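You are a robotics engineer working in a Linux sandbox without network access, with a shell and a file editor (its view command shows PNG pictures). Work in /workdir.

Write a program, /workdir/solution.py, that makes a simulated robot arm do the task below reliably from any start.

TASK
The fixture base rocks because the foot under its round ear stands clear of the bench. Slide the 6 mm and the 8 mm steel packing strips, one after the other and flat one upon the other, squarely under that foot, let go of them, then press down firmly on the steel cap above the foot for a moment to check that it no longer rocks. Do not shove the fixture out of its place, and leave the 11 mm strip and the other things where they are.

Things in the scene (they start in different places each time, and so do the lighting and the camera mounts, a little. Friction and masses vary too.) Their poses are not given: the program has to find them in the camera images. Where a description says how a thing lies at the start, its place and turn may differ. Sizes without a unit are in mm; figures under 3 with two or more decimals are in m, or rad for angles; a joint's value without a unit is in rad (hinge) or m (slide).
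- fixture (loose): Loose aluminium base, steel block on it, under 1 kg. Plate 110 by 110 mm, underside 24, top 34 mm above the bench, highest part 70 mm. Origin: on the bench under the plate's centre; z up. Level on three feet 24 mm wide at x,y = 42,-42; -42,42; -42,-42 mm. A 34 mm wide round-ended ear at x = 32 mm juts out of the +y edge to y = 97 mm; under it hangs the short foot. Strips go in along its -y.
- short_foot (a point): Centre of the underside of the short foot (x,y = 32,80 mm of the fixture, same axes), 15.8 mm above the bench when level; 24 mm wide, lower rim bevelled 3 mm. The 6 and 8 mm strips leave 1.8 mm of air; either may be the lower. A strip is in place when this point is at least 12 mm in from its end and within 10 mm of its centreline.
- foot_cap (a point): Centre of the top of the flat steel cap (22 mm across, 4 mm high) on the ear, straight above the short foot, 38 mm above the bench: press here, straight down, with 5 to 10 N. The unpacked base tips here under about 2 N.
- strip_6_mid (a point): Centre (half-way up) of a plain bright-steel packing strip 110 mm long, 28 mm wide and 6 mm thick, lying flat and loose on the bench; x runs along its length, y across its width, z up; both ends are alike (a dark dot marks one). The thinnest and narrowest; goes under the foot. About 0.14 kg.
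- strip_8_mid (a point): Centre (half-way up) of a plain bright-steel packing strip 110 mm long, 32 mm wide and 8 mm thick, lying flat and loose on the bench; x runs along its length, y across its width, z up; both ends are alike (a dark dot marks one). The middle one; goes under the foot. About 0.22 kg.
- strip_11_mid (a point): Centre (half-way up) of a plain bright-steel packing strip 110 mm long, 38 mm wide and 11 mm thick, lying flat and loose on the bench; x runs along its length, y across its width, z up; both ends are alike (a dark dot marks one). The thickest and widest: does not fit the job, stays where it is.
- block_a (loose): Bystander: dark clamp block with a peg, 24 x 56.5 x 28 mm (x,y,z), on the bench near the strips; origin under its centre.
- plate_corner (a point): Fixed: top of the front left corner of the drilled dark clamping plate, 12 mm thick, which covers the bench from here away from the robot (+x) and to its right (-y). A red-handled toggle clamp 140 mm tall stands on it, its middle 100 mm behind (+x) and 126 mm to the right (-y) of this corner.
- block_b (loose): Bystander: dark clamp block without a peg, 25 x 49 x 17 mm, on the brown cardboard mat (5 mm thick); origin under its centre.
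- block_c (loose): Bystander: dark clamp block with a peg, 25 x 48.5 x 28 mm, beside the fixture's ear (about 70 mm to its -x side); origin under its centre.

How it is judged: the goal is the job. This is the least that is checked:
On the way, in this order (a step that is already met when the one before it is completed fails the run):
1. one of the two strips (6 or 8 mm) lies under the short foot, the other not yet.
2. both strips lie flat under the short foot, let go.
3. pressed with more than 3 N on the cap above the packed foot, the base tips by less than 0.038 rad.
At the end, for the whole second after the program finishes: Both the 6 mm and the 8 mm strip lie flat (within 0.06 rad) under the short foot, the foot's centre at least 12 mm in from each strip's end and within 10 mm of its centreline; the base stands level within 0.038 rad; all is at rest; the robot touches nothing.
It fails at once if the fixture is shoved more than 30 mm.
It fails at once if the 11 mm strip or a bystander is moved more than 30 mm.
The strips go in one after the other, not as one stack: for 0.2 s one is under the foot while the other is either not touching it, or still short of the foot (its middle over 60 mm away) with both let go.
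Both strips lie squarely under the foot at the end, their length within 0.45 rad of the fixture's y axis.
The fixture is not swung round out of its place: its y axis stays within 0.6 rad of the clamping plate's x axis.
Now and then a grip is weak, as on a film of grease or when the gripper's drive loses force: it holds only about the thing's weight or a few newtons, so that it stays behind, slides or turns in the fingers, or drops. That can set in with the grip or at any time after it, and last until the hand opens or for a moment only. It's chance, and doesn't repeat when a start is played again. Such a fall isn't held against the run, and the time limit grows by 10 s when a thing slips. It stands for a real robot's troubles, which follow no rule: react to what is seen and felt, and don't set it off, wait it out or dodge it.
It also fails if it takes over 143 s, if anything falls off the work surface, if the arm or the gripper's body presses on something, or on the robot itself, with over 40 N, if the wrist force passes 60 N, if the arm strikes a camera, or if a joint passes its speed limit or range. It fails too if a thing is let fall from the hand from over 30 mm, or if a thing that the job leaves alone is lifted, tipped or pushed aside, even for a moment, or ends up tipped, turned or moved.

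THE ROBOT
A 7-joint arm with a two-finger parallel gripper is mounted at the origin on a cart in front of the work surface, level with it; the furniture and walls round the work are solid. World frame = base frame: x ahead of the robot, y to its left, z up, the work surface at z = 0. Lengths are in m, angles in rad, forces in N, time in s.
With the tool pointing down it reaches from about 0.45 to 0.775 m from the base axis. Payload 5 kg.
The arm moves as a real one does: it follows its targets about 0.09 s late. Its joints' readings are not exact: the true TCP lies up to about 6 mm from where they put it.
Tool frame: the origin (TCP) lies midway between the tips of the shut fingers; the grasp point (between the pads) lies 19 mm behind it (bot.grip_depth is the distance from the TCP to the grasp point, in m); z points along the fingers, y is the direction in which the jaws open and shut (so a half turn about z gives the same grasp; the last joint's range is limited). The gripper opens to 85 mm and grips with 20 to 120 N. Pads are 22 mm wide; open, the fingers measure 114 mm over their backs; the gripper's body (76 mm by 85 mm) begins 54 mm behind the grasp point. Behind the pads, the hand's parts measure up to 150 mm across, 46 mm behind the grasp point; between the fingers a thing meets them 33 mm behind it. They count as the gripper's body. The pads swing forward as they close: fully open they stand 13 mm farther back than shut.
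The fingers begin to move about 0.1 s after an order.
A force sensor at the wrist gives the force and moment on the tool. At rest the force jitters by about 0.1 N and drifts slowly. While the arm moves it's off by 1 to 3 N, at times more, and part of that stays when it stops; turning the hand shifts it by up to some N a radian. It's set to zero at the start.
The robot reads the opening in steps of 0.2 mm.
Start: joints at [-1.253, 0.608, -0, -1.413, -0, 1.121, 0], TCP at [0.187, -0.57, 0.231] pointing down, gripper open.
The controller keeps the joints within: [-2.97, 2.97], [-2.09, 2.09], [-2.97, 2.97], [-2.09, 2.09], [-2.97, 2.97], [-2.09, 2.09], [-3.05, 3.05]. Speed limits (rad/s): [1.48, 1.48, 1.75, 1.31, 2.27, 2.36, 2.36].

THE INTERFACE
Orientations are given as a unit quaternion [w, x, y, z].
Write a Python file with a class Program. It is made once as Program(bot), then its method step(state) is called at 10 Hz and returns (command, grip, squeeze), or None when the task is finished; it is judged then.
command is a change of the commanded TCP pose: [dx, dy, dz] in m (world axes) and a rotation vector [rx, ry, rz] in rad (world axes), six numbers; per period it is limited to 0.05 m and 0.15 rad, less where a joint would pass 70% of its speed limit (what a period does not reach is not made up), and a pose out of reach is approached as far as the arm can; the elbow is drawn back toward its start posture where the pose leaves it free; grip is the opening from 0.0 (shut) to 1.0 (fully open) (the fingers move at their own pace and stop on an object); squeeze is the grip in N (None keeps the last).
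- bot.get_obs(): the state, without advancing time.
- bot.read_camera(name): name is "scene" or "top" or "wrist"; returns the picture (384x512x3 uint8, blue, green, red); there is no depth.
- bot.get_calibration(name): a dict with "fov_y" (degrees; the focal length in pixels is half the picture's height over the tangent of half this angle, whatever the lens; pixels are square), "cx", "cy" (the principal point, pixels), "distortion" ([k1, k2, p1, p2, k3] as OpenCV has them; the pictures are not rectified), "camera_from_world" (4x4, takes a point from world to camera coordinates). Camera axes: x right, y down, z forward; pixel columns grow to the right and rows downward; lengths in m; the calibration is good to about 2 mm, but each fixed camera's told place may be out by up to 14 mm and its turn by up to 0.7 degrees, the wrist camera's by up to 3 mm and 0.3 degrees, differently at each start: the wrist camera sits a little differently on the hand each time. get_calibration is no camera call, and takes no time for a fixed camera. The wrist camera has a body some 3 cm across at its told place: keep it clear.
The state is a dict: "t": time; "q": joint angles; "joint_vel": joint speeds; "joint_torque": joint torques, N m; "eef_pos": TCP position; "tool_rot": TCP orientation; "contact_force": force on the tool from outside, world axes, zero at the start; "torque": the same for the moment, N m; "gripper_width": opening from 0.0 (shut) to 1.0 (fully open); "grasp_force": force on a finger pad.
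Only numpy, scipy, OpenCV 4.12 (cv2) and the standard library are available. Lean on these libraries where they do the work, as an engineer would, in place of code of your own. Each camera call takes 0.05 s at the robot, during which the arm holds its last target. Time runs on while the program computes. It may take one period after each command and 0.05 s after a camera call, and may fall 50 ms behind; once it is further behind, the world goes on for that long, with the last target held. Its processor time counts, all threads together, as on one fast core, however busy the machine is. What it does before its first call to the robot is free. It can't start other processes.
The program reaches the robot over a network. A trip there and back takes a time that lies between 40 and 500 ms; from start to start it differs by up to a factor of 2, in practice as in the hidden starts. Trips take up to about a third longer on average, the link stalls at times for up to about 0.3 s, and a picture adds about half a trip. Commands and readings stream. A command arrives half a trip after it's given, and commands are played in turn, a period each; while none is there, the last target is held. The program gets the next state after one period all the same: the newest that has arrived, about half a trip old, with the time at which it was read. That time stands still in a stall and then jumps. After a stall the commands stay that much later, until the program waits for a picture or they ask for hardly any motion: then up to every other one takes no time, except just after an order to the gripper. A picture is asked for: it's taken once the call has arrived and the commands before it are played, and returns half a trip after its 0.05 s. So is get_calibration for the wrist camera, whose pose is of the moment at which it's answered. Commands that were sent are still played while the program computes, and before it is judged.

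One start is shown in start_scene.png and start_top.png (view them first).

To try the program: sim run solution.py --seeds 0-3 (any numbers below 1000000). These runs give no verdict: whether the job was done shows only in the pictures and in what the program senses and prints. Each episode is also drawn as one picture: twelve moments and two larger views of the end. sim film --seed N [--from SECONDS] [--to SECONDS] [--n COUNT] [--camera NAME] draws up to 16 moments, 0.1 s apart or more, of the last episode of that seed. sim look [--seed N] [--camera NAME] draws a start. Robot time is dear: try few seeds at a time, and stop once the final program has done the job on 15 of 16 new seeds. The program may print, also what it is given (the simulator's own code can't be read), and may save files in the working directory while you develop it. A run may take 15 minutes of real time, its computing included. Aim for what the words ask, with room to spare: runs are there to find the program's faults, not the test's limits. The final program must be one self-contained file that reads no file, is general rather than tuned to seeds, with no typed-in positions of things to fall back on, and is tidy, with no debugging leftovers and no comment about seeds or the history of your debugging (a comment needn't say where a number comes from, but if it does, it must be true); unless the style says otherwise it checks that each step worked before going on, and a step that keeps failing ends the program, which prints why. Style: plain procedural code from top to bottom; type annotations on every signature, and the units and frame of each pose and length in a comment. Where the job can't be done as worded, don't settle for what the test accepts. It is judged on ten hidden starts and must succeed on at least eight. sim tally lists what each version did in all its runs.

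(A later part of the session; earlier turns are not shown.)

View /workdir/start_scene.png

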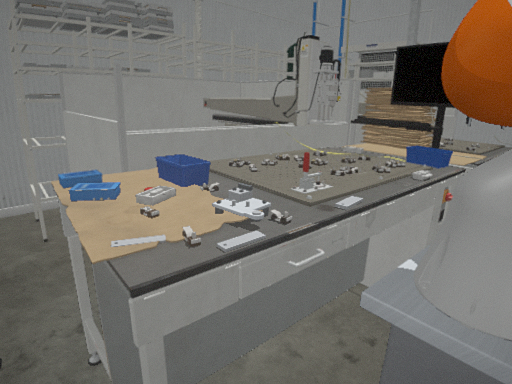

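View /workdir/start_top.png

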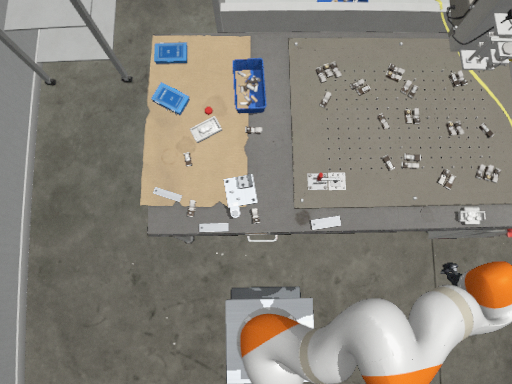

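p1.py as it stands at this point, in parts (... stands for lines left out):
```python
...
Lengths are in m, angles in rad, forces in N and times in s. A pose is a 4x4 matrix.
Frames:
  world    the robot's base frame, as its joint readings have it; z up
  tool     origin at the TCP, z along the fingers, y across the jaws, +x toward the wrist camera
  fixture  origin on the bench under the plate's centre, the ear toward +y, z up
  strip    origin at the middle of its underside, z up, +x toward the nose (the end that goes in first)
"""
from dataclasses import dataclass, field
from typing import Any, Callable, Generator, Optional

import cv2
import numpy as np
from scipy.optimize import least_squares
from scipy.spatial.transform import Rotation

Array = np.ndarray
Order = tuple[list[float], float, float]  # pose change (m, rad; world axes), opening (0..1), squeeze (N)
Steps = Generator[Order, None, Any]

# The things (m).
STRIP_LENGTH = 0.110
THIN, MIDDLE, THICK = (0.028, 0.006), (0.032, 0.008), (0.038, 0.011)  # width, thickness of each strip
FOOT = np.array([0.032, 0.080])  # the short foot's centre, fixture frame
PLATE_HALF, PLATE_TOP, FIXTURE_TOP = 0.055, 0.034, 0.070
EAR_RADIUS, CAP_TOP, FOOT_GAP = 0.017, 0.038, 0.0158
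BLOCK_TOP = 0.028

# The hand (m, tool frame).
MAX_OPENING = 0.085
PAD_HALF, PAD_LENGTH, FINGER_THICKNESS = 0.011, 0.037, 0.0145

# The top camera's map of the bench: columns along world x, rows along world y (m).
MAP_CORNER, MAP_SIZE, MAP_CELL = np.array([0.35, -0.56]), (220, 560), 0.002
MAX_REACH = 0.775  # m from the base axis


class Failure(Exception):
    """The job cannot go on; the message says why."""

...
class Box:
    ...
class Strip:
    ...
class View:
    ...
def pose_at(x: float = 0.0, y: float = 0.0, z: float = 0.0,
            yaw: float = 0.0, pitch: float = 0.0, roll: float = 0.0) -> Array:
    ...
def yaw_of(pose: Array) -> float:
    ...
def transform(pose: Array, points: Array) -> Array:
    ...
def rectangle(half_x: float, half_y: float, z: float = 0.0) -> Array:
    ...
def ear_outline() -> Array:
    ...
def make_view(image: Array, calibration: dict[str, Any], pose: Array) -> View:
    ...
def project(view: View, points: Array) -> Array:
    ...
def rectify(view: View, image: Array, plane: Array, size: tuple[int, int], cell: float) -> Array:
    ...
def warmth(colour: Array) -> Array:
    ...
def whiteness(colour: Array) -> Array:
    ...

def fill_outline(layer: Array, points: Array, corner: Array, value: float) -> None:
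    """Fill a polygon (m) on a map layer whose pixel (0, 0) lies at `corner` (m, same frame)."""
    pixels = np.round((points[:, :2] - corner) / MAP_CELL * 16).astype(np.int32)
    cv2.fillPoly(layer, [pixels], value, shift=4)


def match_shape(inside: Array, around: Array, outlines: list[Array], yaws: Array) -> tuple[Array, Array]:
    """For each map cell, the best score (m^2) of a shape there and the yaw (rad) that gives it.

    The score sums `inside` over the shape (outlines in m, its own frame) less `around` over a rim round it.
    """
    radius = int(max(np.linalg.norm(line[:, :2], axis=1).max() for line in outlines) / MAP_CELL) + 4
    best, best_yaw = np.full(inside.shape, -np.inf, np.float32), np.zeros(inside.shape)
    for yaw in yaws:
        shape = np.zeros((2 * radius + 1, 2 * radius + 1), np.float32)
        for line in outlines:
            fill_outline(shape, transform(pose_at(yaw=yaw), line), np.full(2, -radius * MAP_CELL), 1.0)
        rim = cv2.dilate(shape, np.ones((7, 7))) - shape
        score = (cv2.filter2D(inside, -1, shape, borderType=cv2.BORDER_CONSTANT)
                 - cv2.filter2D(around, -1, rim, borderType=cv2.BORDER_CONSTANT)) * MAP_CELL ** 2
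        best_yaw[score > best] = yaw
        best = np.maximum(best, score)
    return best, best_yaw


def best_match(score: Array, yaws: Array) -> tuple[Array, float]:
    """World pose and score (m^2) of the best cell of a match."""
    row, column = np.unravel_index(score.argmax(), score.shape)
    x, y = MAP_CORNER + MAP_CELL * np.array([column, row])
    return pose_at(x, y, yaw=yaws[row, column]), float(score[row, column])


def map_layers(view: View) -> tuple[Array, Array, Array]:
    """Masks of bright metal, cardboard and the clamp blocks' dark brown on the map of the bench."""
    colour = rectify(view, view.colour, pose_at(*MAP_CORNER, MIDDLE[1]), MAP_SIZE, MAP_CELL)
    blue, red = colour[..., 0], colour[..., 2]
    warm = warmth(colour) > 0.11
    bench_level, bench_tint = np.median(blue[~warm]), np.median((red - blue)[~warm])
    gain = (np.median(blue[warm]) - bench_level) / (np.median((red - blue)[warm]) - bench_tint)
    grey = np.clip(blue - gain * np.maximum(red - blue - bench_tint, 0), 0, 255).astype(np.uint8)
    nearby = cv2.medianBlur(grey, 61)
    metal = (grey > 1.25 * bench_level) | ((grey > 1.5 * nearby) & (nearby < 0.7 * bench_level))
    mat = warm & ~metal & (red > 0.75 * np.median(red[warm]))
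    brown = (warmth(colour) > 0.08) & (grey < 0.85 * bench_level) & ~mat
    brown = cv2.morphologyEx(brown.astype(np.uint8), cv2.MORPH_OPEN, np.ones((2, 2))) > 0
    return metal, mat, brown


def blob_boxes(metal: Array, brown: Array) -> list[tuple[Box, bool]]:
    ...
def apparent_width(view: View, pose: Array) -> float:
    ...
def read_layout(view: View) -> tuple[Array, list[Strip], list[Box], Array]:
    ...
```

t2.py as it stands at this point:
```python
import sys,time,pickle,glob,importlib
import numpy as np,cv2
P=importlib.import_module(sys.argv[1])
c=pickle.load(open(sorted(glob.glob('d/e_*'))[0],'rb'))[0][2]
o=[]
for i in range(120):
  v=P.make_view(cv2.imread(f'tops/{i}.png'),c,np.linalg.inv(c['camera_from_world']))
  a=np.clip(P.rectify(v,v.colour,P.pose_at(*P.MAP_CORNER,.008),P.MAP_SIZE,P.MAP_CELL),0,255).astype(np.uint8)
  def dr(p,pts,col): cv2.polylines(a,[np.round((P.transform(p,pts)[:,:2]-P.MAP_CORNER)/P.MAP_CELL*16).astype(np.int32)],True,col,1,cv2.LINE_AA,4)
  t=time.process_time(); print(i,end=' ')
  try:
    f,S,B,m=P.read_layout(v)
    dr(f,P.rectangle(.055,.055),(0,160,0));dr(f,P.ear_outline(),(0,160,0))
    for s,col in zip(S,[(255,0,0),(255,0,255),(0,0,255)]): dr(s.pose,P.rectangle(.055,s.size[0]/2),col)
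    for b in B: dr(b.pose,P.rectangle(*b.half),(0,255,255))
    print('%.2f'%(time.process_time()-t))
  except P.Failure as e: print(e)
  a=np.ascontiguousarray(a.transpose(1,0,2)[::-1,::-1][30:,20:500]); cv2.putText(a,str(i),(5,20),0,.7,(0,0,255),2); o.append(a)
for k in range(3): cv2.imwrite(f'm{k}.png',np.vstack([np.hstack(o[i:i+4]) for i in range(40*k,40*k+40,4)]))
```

```bash
cd /workdir; python3 - <<'E'
s=open('p1.py').read()
s=s.replace('(220, 560)','(250, 560)').replace("from dataclasses import dataclass, field\n","from dataclasses import dataclass, field\nfrom itertools import permutations\n")
s=s.replace("BLOCK_TOP = 0.028\n","""BLOCK_TOP, BLOCK_HALF_LENGTH = 0.028, 0.030
CLAMP_FROM_CORNER, CLAMPING_PLATE_TOP = np.array([0.100, -0.126]), 0.012  # toggle clamp's middle, world axes
""")
a=s.index('def map_layers')
s=s[:a]+'''def grow(mask: Array, cells: int) -> Array:
    """A mask widened by so many cells on every side."""
    return cv2.dilate(mask.astype(np.uint8), np.ones((2 * cells + 1, 2 * cells + 1))) > 0


def thick_parts(mask: Array, cells: int) -> Array:
    """The parts of a mask that hold a disc so many cells across."""
    disc = cv2.getStructuringElement(cv2.MORPH_ELLIPSE, (cells, cells))
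    return cv2.morphologyEx(mask.astype(np.uint8), cv2.MORPH_OPEN, disc) > 0


def map_layers(view: View) -> tuple[Array, Array, Array, Array]:
    """Masks, on the map of the bench, of bright metal, cardboard, the blocks' dark brown, and red."""
    colour = rectify(view, view.colour, pose_at(*MAP_CORNER, MIDDLE[1]), MAP_SIZE, MAP_CELL)
    blue, green, red = cv2.split(colour)
    tint = red - blue
    warm = tint > 0.65 * np.percentile(tint, 88)
    cardboard = thick_parts(warm, 9)
    bench = grow(cardboard, 30) & ~warm
    bench_level, bench_tint = np.percentile(blue[bench], 60), np.median(tint[bench])
    gain = (np.median(blue[cardboard]) - bench_level) / (np.median(tint[cardboard]) - bench_tint)
    grey = np.clip(blue - gain * np.maximum(tint - bench_tint, 0), 0, 255).astype(np.uint8)  # mat like bench
    nearby = cv2.medianBlur(grey, 61)
    in_shadow = (grey > 1.5 * nearby) & (nearby < 0.7 * bench_level)
    metal = ((grey > 1.25 * bench_level) | in_shadow) & ~warm
    mat = warm & (red > 0.8 * np.median(red[cardboard]))
    brown = thick_parts((tint > bench_tint + 12) & (grey < 0.85 * bench_level) & ~mat, 2)
    return metal, mat, brown, red > 1.8 * green + 20


def box_round(blob: Array, top: float) -> Box:
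    """The smallest box, with a little to spare, round a blob of the map; its x axis is the longer one."""
    centre, (length, width), degrees = cv2.minAreaRect(cv2.findNonZero(blob.astype(np.uint8)))
    if length < width:
        length, width, degrees = width, length, degrees + 90
    pose = pose_at(*(MAP_CORNER + MAP_CELL * np.array(centre)), yaw=np.radians(degrees))
    return Box(pose, ((length / 2 + 1) * MAP_CELL, (width / 2 + 1) * MAP_CELL), top)


def clusters(metal: Array, beside: Array) -> list[Array]:
    """Masks of the clusters of metal on the map, each with the parts of `beside` that touch it."""
    solid = cv2.morphologyEx((metal | beside & grow(metal, 5)).astype(np.uint8), cv2.MORPH_CLOSE, np.ones((5, 5)))
    labels = cv2.connectedComponents(solid)[1]
    return [labels == label for label in np.unique(labels[thick_parts(metal, 6)]) if label > 0]


def apparent_width(view: View, pose: Array, mat: Array) -> float:
    """Distance (m) between the long edges of a strip at about this world pose; nan if the mat hides them."""
    spots = transform(pose, np.array([[x, y, 0] for x in np.arange(-0.045, 0.045, 0.001) for y in (-0.01, 0, 0.01)]))
    columns, rows = np.round((spots[:, :2] - MAP_CORNER) / MAP_CELL).astype(int).T
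    bare = ~mat[rows, columns].reshape(-1, 3).any(1)
    if bare.sum() < 40:
        return np.nan
    patch = rectify(view, whiteness(view.colour), pose @ pose_at(-0.045, -0.028, MIDDLE[1]), (len(bare), 56), 0.001)
    slope = np.diff(patch[:, bare].mean(1))
    return float(slope.argmin() - slope.argmax()) * 0.001


def read_layout(view: View) -> tuple[Array, list[Strip], list[Box], Array]:
    """The fixture's world pose, the strips (thin, middle, thick), the other things, and the metal mask."""
    metal, mat, brown, red = map_layers(view)
    rows, columns = np.indices(metal.shape)
    reachable = np.hypot(MAP_CORNER[0] + columns * MAP_CELL, MAP_CORNER[1] + rows * MAP_CELL) < MAX_REACH

    # The clamping plate is found by its red-handled clamp; nothing on it matters.
    clamps = [blob for blob in clusters(metal, red) if (blob & red).any()]
    if not clamps:
        raise Failure("the toggle clamp is not in the top picture")
    corner = box_round(max(clamps, key=np.sum), 0.0).pose[:2, 3] - CLAMP_FROM_CORNER
    plate = Box(pose_at(*(corner + [0.5, -0.5])), (0.5, 0.5), CLAMPING_PLATE_TOP)
    metal &= ~footprint([transform(plate.pose, rectangle(*plate.half))])

    bright = metal.astype(np.float32)
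    outlines = [rectangle(PLATE_HALF, PLATE_HALF), ear_outline()]
    score, yaws = match_shape(2 * bright - 1, bright, outlines, np.pi / 2 + np.arange(-0.8, 0.81, 0.08))
    fixture, area = best_match(np.where(reachable, score, -1), yaws)
    if area < 0.006:
        raise Failure("the fixture is not in the top picture")
    covered = grow(footprint([transform(fixture, line) for line in outlines]), 3)
    metal &= ~covered
    eye = view.pose[:3, 3]  # the plate's top is higher than the map's plane, so it appears shifted
    fixture[:2, 3] += (eye[:2] - fixture[:2, 3]) * (PLATE_TOP - MIDDLE[1]) / (eye[2] - MIDDLE[1])

    # The mat can hide much of a strip. So metal speaks for a strip, bare bench against, and mat neither way.
    evidence = np.select([metal, grow(mat, 1) | covered], [1.0, 0.0], -1.0).astype(np.float32)
    for blob in clusters(metal, brown):
        is_block = (blob & brown).sum() >= 12 and box_round(blob, 0.0).half[0] < 0.045
        if is_block or thick_parts(blob, 25).any():
            evidence[grow(blob, 4)] = -1.0
    evidence[~reachable] = -1.0
    score, yaws = match_shape(evidence, 0.3 * (evidence > 0).astype(np.float32),
                              [rectangle(STRIP_LENGTH / 2, THIN[0] / 2)], np.pi / 2 + np.arange(-0.9, 0.91, 0.06))
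    poses, shown, rest = [], [], metal.copy()
    for _ in range(3):
        pose, area = best_match(score, yaws)
        if area < 1e-5:
            raise Failure("fewer than three strips show in the top picture")
        poses.append(pose)
        shown.append(area / (STRIP_LENGTH * THIN[0]))
        rest &= ~footprint([transform(pose, rectangle(0.061, 0.025))])
        score[footprint([transform(pose, rectangle(0.112, 0.040))])] = -1.0
    sizes = (THIN, MIDDLE, THICK)
    widths = np.array([apparent_width(view, pose, mat) for pose in poses])
    misfit = [np.where(np.isnan(widths), 0.1 * size[1], np.abs(widths - size[0])) for size in sizes]
    order = min(permutations(range(3)), key=lambda picks: sum(misfit[k][i] for k, i in enumerate(picks)))
    strips = [Strip(poses[i], size, shown[i]) for i, size in zip(order, sizes)]
    print([ (round(widths[i]*1e3,1).item(),round(shown[i],2)) for i in order], end=' ')

    things = [box_round(blob, BLOCK_TOP) for blob in clusters(rest & reachable, brown)]
    for box in things:  # a block in shadow shows only its head: its tail may be at either end
        box.half = (max(box.half[0], 2 * BLOCK_HALF_LENGTH - box.half[0]), box.half[1])
    return fixture, strips, things + [plate], metal
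'''
s=s.replace('''def match_shape(''','''def footprint(outlines: list[Array]) -> Array:
    """Mask of the map cells inside any of these polygons (m, world)."""
    layer = np.zeros(MAP_SIZE[::-1], np.uint8)
    for line in outlines:
        fill_outline(layer, line, MAP_CORNER, 1)
    return layer > 0


def match_shape(''')
open('p1.py','w').write(s)
E
sed -i 's/\[30:,20:500\]/[60:,20:500]/' t2.py; python3 t2.py p1 | paste - -
```

View /workdir/m0.png

View /workdir/m1.png

View /workdir/m2.png

```text
0 [(27.0, 0.94), (32.0, 0.97), (37.0, 1.0)] 0.84	1 [(nan, 0.18), (32.0, 1.02), (37.0, 1.01)] 0.77
2 [(nan, 0.25), (31.0, 1.0), (36.0, 0.96)] 0.77	3 [(27.0, 0.84), (30.0, 1.06), (37.0, 1.0)] 0.76
4 [(27.0, 0.91), (31.0, 1.05), (37.0, 0.99)] 0.79	5 [(27.0, 0.89), (30.0, 1.01), (36.0, 1.03)] 0.83
6 [(26.0, 0.88), (29.0, 1.06), (36.0, 0.98)] 0.76	7 [(28.0, 0.87), (30.0, 0.54), (38.0, 1.01)] 0.77
8 [(26.0, 0.89), (30.0, 1.02), (37.0, 0.99)] 0.82	9 [(nan, 0.17), (31.0, 1.0), (37.0, 1.02)] 0.75
10 [(27.0, 0.94), (31.0, 0.99), (37.0, 1.01)] 0.78	11 [(27.0, 0.93), (31.0, 1.08), (nan, 0.23)] 0.75
12 [(26.0, 0.87), (31.0, 1.03), (37.0, 0.68)] 0.75	13 [(27.0, 0.95), (30.0, 1.04), (39.0, 1.01)] 0.77
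14 [(nan, 0.17), (31.0, 1.06), (38.0, 0.98)] 0.94	15 [(27.0, 0.93), (31.0, 0.98), (38.0, 1.02)] 0.80
16 [(27.0, 0.85), (nan, 0.22), (37.0, 1.0)] 0.82	17 [(28.0, 0.9), (32.0, 1.07), (37.0, 1.02)] 0.77
18 [(27.0, 0.97), (30.0, 1.01), (nan, 0.72)] 0.79	19 [(27.0, 0.86), (31.0, 1.03), (37.0, 1.0)] 0.80
20 [(26.0, 0.54), (31.0, 1.0), (37.0, 0.88)] 0.84	21 [(26.0, 0.58), (nan, 0.34), (nan, 0.13)] 0.82
22 [(27.0, 0.98), (30.0, 1.03), (nan, 0.21)] 0.81	23 [(25.0, 0.68), (32.0, 0.98), (37.0, 0.99)] 0.80
24 [(27.0, 0.95), (32.0, 1.03), (36.0, 0.98)] 0.82	25 [(26.0, 0.73), (31.0, 1.01), (36.0, 0.91)] 0.78
26 [(27.0, 0.89), (31.0, 1.01), (30.0, 0.76)] 0.79	27 [(26.0, 0.89), (31.0, 1.04), (35.0, 0.75)] 0.79
28 [(27.0, 1.01), (31.0, 1.04), (37.0, 0.97)] 0.81	29 [(27.0, 1.01), (31.0, 1.02), (37.0, 0.98)] 1.12
30 [(26.0, 0.9), (31.0, 1.02), (37.0, 1.0)] 0.93	31 [(25.0, 0.81), (30.0, 1.05), (36.0, 1.02)] 1.15
32 [(27.0, 0.9), (31.0, 0.97), (36.0, 1.0)] 1.15	33 [(nan, 0.21), (nan, 0.14), (35.0, 0.97)] 1.15
34 [(27.0, 0.98), (30.0, 0.99), (26.0, 0.87)] 1.12	35 [(nan, 0.06), (31.0, 1.04), (37.0, 0.96)] 0.75
36 [(nan, 0.18), (31.0, 1.05), (36.0, 0.99)] 0.77	37 [(28.0, 0.96), (30.0, 0.97), (37.0, 0.97)] 0.78
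38 [(27.0, 0.98), (31.0, 1.02), (29.0, 0.95)] 0.80	39 [(27.0, 0.99), (33.0, 1.04), (37.0, 0.98)] 1.00
40 [(27.0, 0.8), (32.0, 0.98), (37.0, 1.01)] 0.78	41 [(nan, 0.22), (31.0, 1.08), (37.0, 0.98)] 0.77
42 [(27.0, 0.92), (31.0, 1.02), (nan, 0.16)] 0.76	43 [(27.0, 0.98), (30.0, 1.01), (37.0, 1.02)] 0.77
44 [(27.0, 0.93), (31.0, 1.02), (38.0, 0.97)] 0.77	45 [(27.0, 0.87), (30.0, 0.89), (37.0, 1.02)] 0.77
46 [(27.0, 0.93), (31.0, 1.01), (37.0, 1.01)] 0.75	47 [(27.0, 0.94), (32.0, 1.03), (37.0, 1.02)] 0.78
48 [(27.0, 0.93), (31.0, 1.06), (36.0, 0.99)] 0.78	49 [(26.0, 0.98), (31.0, 1.0), (36.0, 0.99)] 0.75
50 [(27.0, 0.89), (31.0, 1.0), (36.0, 0.99)] 0.75	51 [(31.0, 1.04), (35.0, 0.07), (37.0, 1.01)] 0.74
52 [(27.0, 0.91), (32.0, 0.98), (37.0, 0.98)] 0.72	53 [(28.0, 0.93), (31.0, 1.03), (37.0, 1.02)] 0.73
54 [(27.0, 0.9), (31.0, 1.06), (36.0, 0.97)] 0.73	55 [(27.0, 0.89), (30.0, 1.04), (38.0, 0.97)] 0.70
56 [(27.0, 0.69), (31.0, 0.98), (38.0, 0.98)] 0.70	57 [(26.0, 0.68), (31.0, 0.97), (34.0, 1.01)] 0.70
58 [(27.0, 0.87), (31.0, 1.02), (35.0, 1.01)] 0.71	59 [(27.0, 0.95), (30.0, 0.99), (37.0, 0.99)] 0.75
60 [(nan, 0.37), (31.0, 0.99), (38.0, 1.0)] 0.74	61 [(27.0, 0.99), (29.0, 1.02), (35.0, 0.99)] 0.72
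62 [(27.0, 0.92), (31.0, 1.0), (38.0, 1.0)] 0.89	63 [(27.0, 0.49), (31.0, 1.04), (36.0, 0.97)] 1.02
64 [(nan, 0.2), (31.0, 1.0), (nan, 0.18)] 1.04	65 [(nan, 0.08), (31.0, 1.04), (37.0, 0.97)] 0.88
66 [(27.0, 0.81), (31.0, 1.02), (36.0, 0.96)] 0.75	67 [(27.0, 0.81), (29.0, 1.07), (37.0, 0.95)] 0.76
68 [(nan, 0.2), (32.0, 1.01), (37.0, 1.0)] 0.76	69 [(nan, 0.39), (31.0, 1.03), (36.0, 0.97)] 0.74
70 [(27.0, 0.83), (32.0, 1.05), (38.0, 0.99)] 0.84	71 [(26.0, 0.95), (32.0, 1.02), (37.0, 0.95)] 0.79
72 [(26.0, 0.83), (31.0, 0.82), (36.0, 0.98)] 0.79	73 [(26.0, 0.92), (31.0, 1.01), (37.0, 0.97)] 0.80
74 [(27.0, 1.01), (31.0, 1.06), (37.0, 0.99)] 0.80	75 [(26.0, 0.9), (29.0, 1.03), (38.0, 1.01)] 0.82
76 [(28.0, 0.85), (31.0, 0.95), (38.0, 0.98)] 0.79	77 [(26.0, 0.72), (nan, 0.28), (36.0, 1.01)] 0.83
78 [(27.0, 0.95), (31.0, 0.99), (37.0, 0.99)] 0.79	79 [(27.0, 0.83), (nan, 0.23), (37.0, 0.96)] 1.01
80 [(27.0, 0.68), (32.0, 1.04), (37.0, 0.98)] 0.83	81 fewer than three strips show in the top picture
82 [(29.0, 0.9), (31.0, 1.03), (36.0, 1.0)] 0.81	83 [(27.0, 0.87), (31.0, 1.02), (37.0, 1.0)] 0.77
84 [(27.0, 0.94), (nan, 0.05), (37.0, 1.01)] 0.80	85 [(27.0, 0.94), (31.0, 1.04), (37.0, 0.97)] 0.81
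86 [(26.0, 0.86), (31.0, 0.99), (37.0, 1.0)] 1.03	87 [(28.0, 0.98), (nan, 0.22), (37.0, 0.98)] 0.83
88 [(27.0, 0.91), (32.0, 1.01), (37.0, 1.03)] 0.93	89 [(26.0, 0.95), (31.0, 1.08), (37.0, 0.98)] 0.88
90 [(28.0, 0.99), (32.0, 0.82), (38.0, 0.99)] 0.81	91 [(27.0, 0.98), (31.0, 1.04), (nan, 0.73)] 0.79
92 [(27.0, 0.79), (31.0, 1.0), (36.0, 0.98)] 0.78	93 [(26.0, 0.86), (30.0, 1.01), (36.0, 1.0)] 0.80
94 [(27.0, 0.73), (31.0, 1.02), (36.0, 1.03)] 0.80	95 [(27.0, 0.84), (30.0, 1.04), (36.0, 1.02)] 0.79
96 [(nan, 0.44), (30.0, 1.02), (37.0, 0.94)] 0.82	97 [(27.0, 0.78), (31.0, 1.02), (38.0, 0.99)] 0.80
98 [(nan, 0.23), (31.0, 1.01), (36.0, 1.01)] 0.80	99 [(nan, 0.27), (32.0, 0.93), (37.0, 1.02)] 0.80
100 [(28.0, 0.87), (31.0, 1.03), (37.0, 1.0)] 0.83	101 [(27.0, 0.9), (30.0, 0.96), (36.0, 0.98)] 0.81
102 [(28.0, 0.91), (31.0, 1.05), (37.0, 0.99)] 0.82	103 [(nan, 0.15), (30.0, 1.04), (36.0, 0.95)] 0.79
104 [(29.0, 0.96), (31.0, 1.04), (37.0, 1.01)] 0.88	105 [(27.0, 0.93), (31.0, 0.97), (36.0, 0.96)] 0.79
106 [(28.0, 0.94), (29.0, 0.77), (38.0, 0.99)] 0.78	107 [(26.0, 0.99), (nan, 0.27), (37.0, 0.99)] 0.80
108 [(27.0, 0.92), (31.0, 1.03), (37.0, 0.98)] 0.83	109 [(25.0, 0.59), (nan, 0.22), (37.0, 1.0)] 0.82
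110 [(27.0, 0.9), (nan, 0.4), (nan, 0.2)] 0.82	111 [(nan, 0.26), (33.0, 1.03), (40.0, 0.99)] 0.76
112 [(27.0, 0.96), (31.0, 1.0), (37.0, 0.96)] 0.76	113 [(27.0, 0.91), (30.0, 1.02), (37.0, 0.94)] 0.80
114 [(27.0, 0.88), (30.0, 0.99), (36.0, 1.0)] 0.91	115 [(nan, 0.24), (31.0, 1.03), (36.0, 0.98)] 0.77
116 [(29.0, 1.04), (32.0, 0.22), (37.0, 1.01)] 0.85	117 [(27.0, 1.0), (32.0, 0.87), (37.0, 0.97)] 0.87
118 [(26.0, 0.97), (nan, 0.36), (36.0, 0.97)] 0.79	119 [(26.0, 0.84), (nan, 0.15), (37.0, 0.98)] 0.78
```

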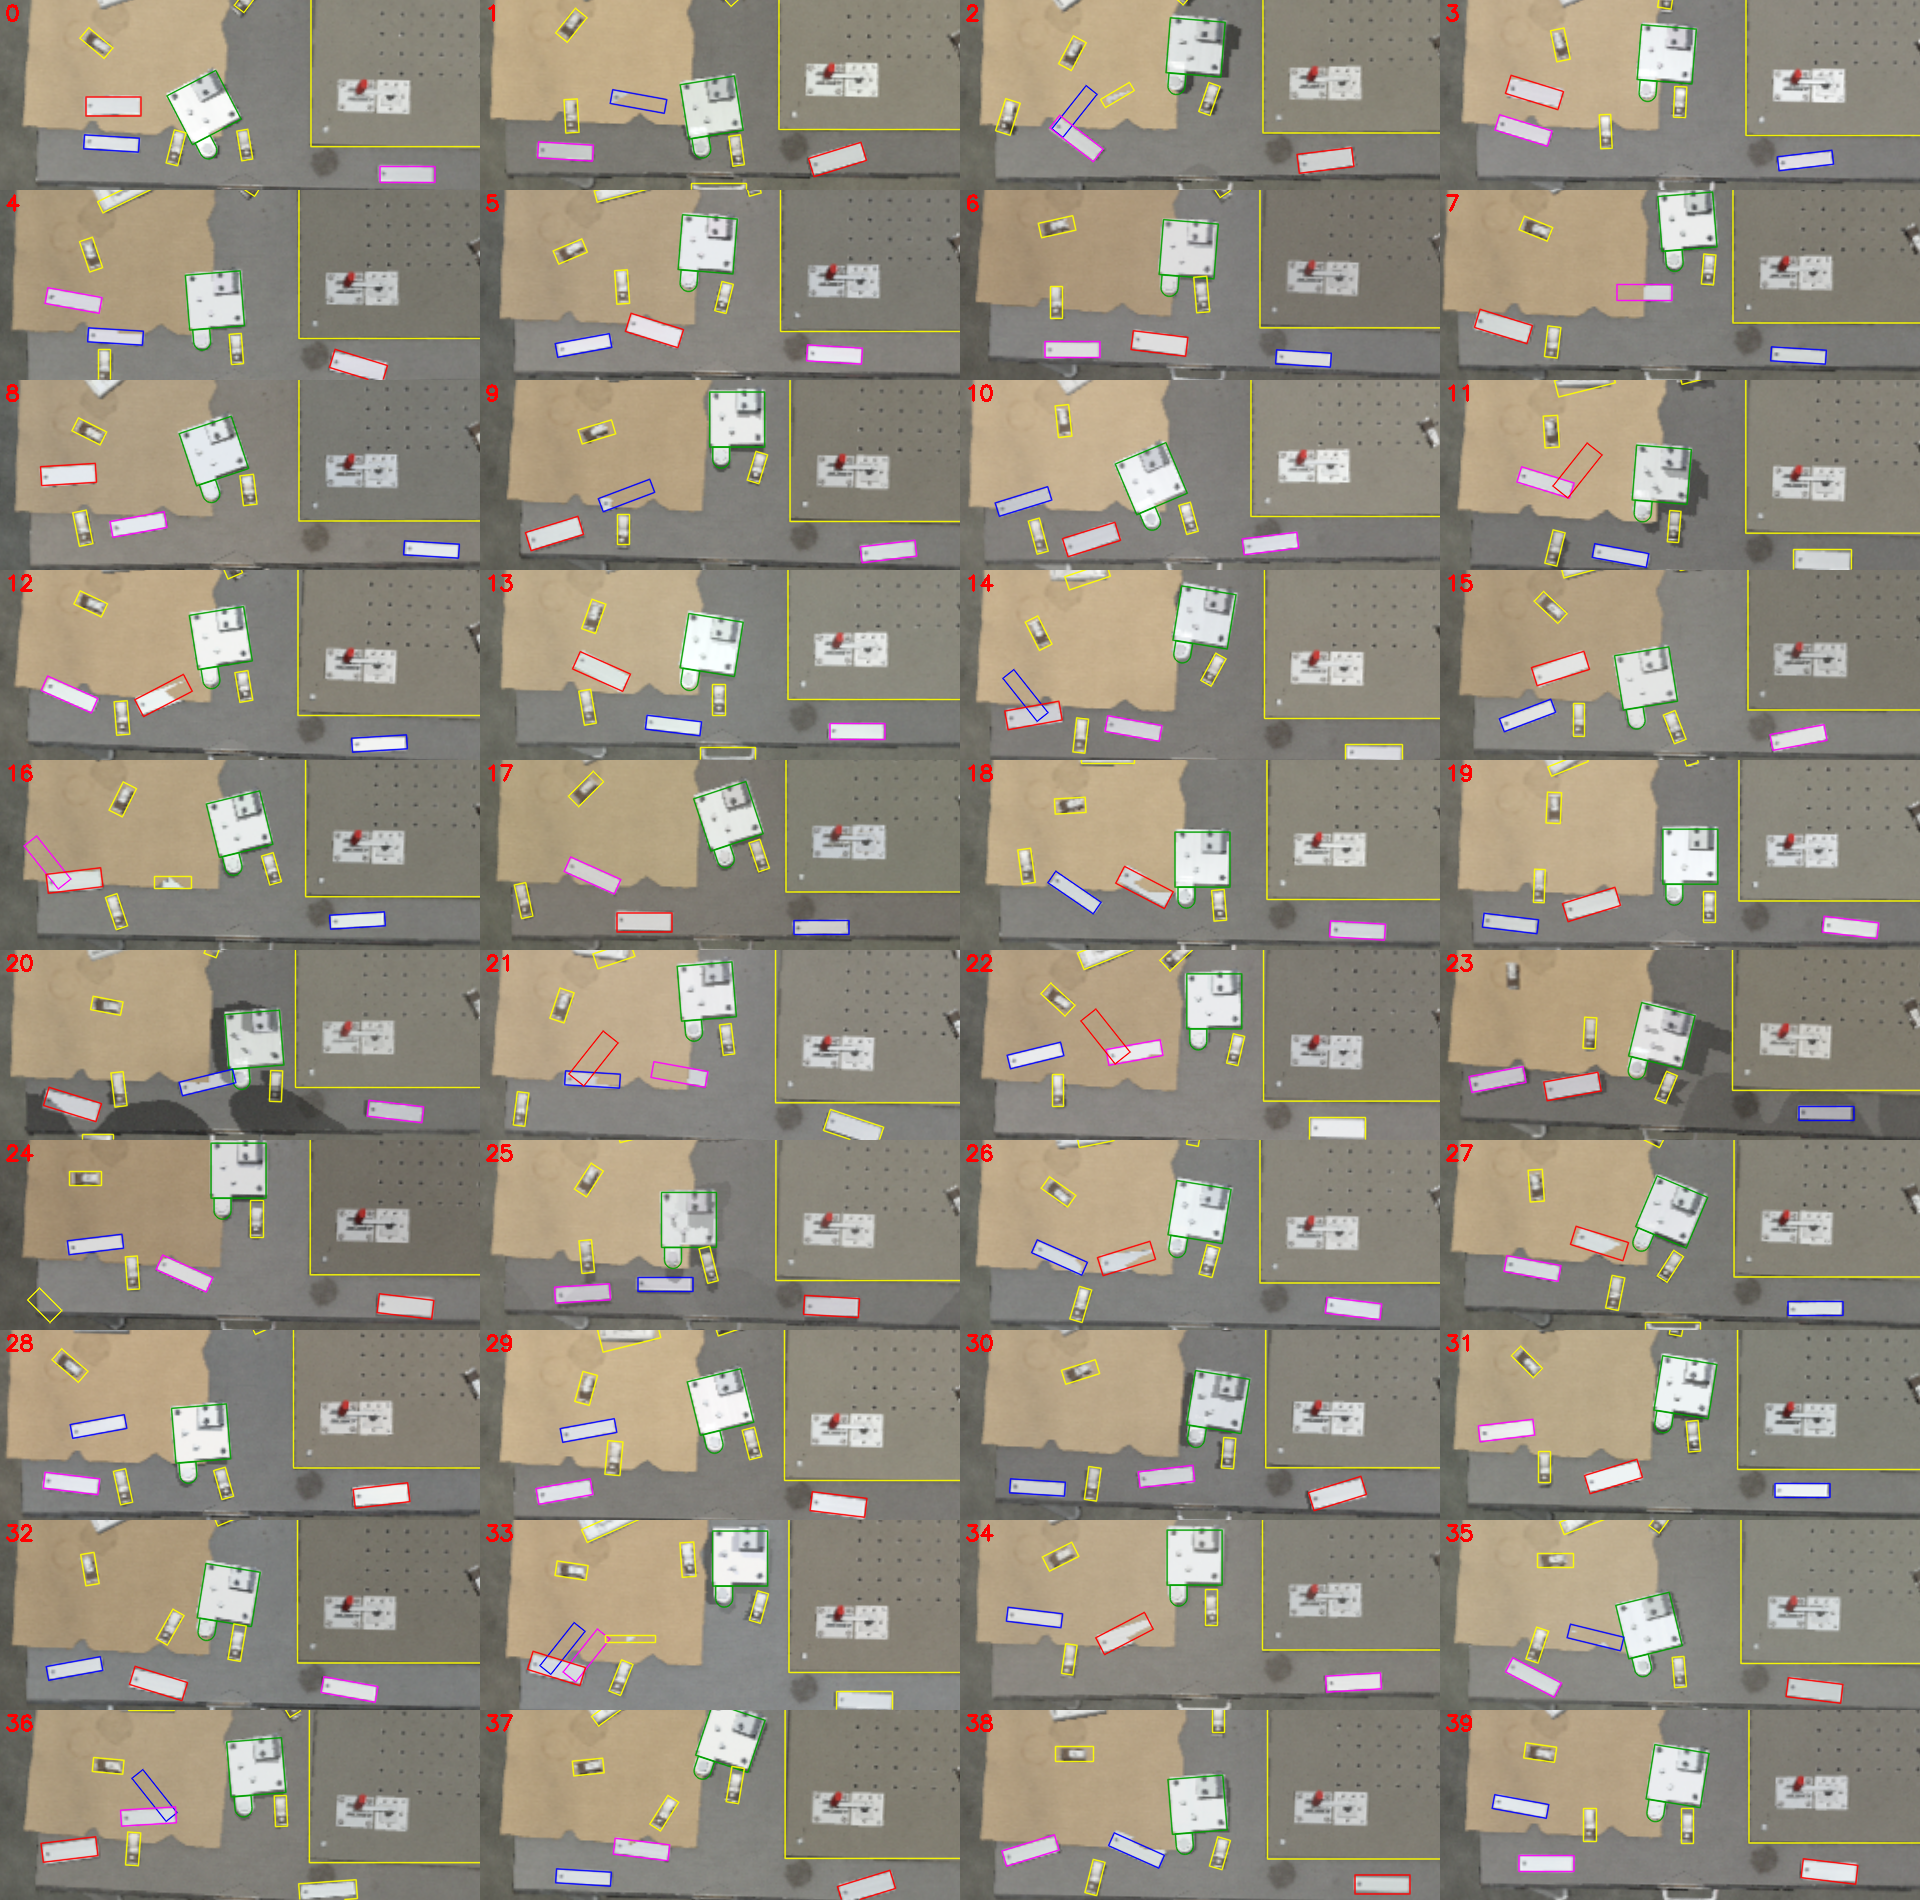

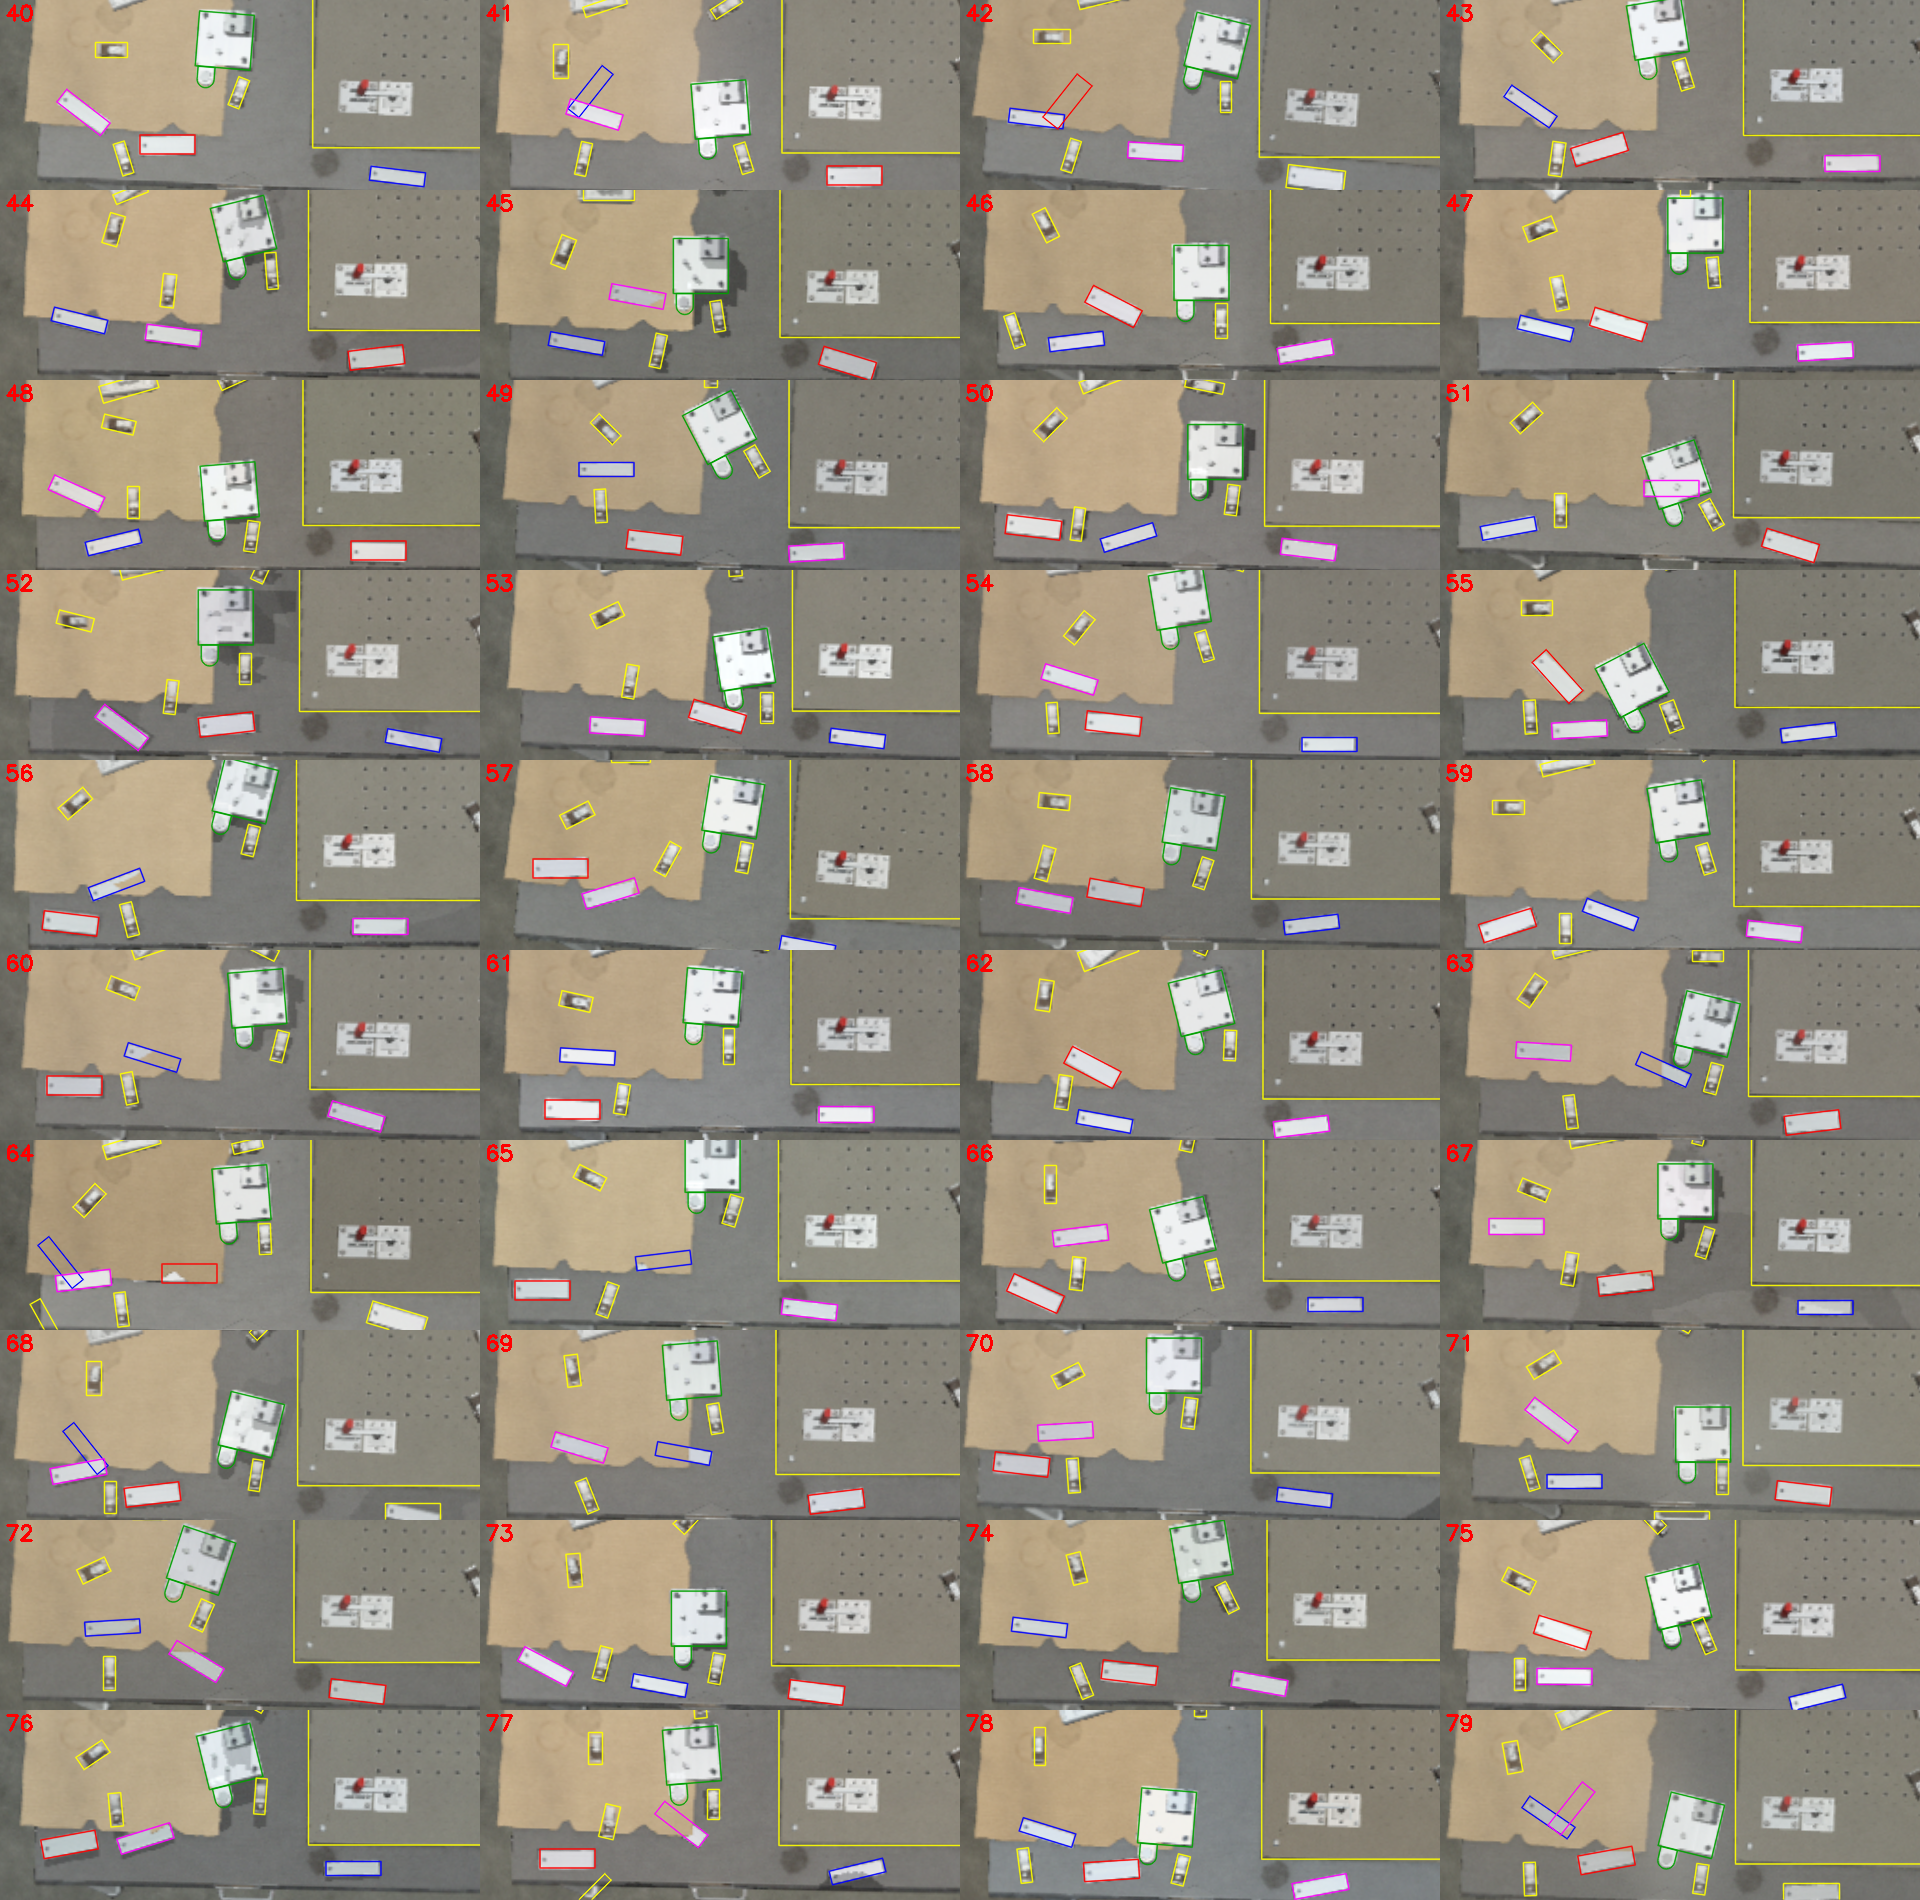

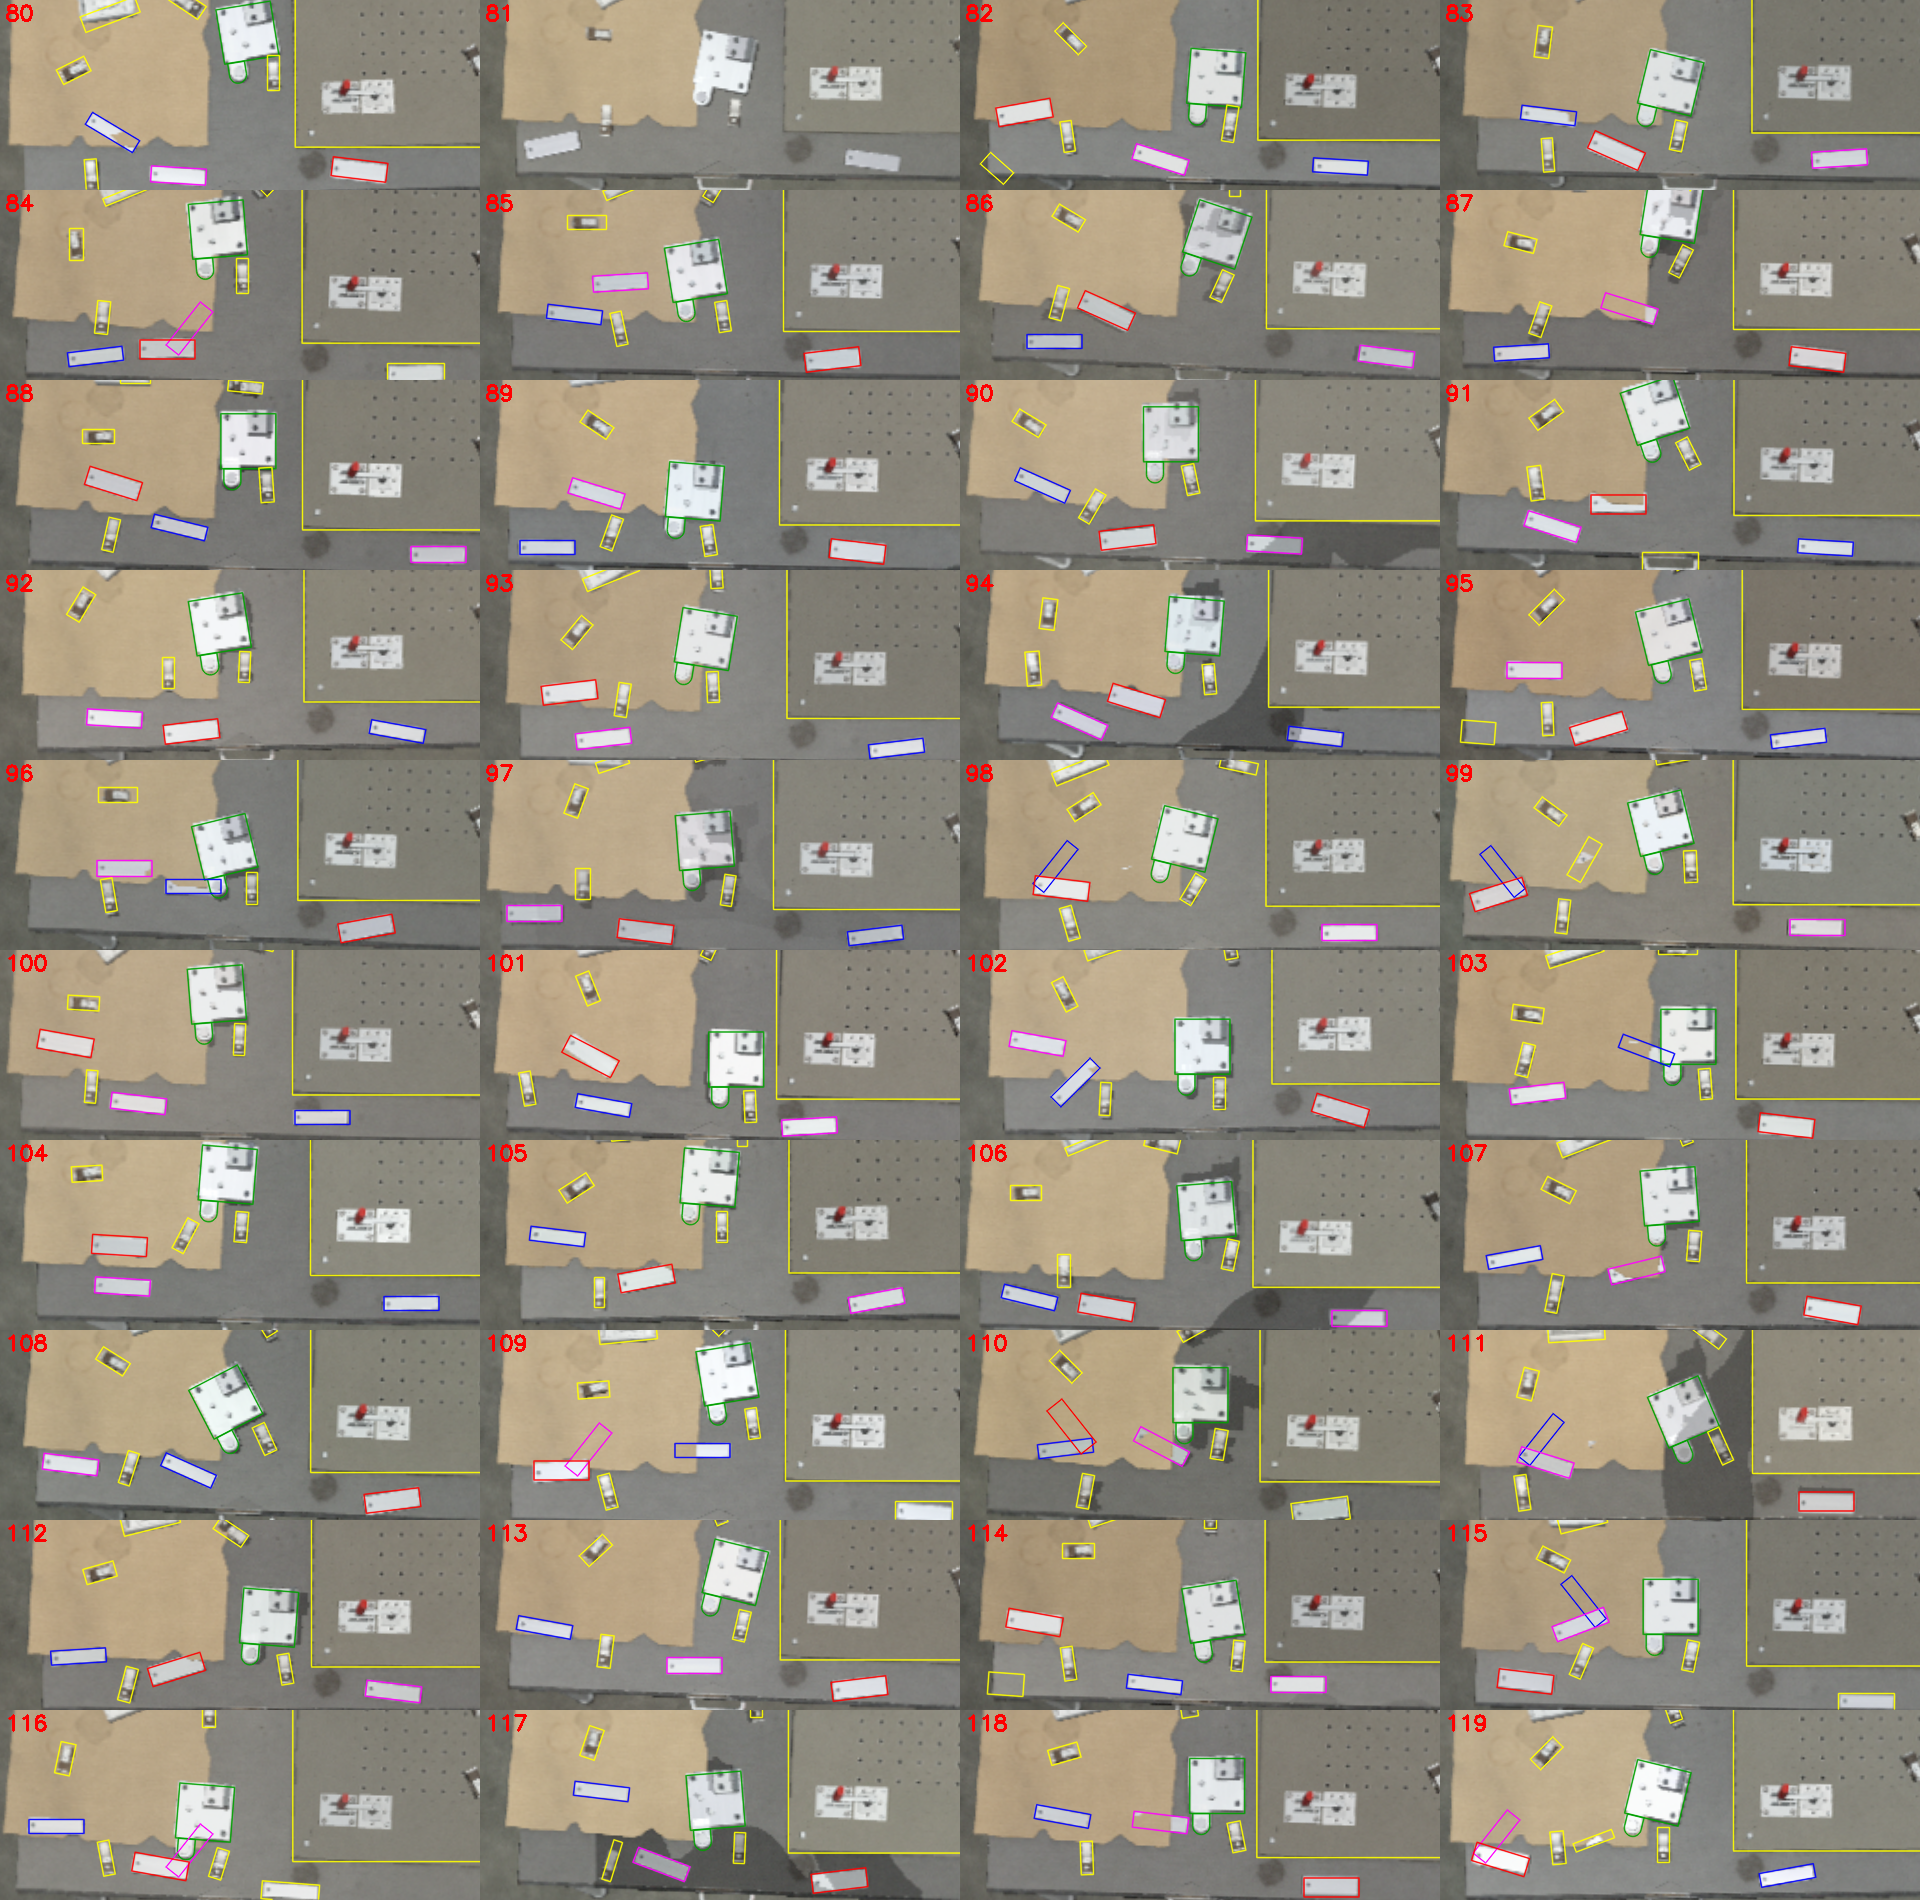

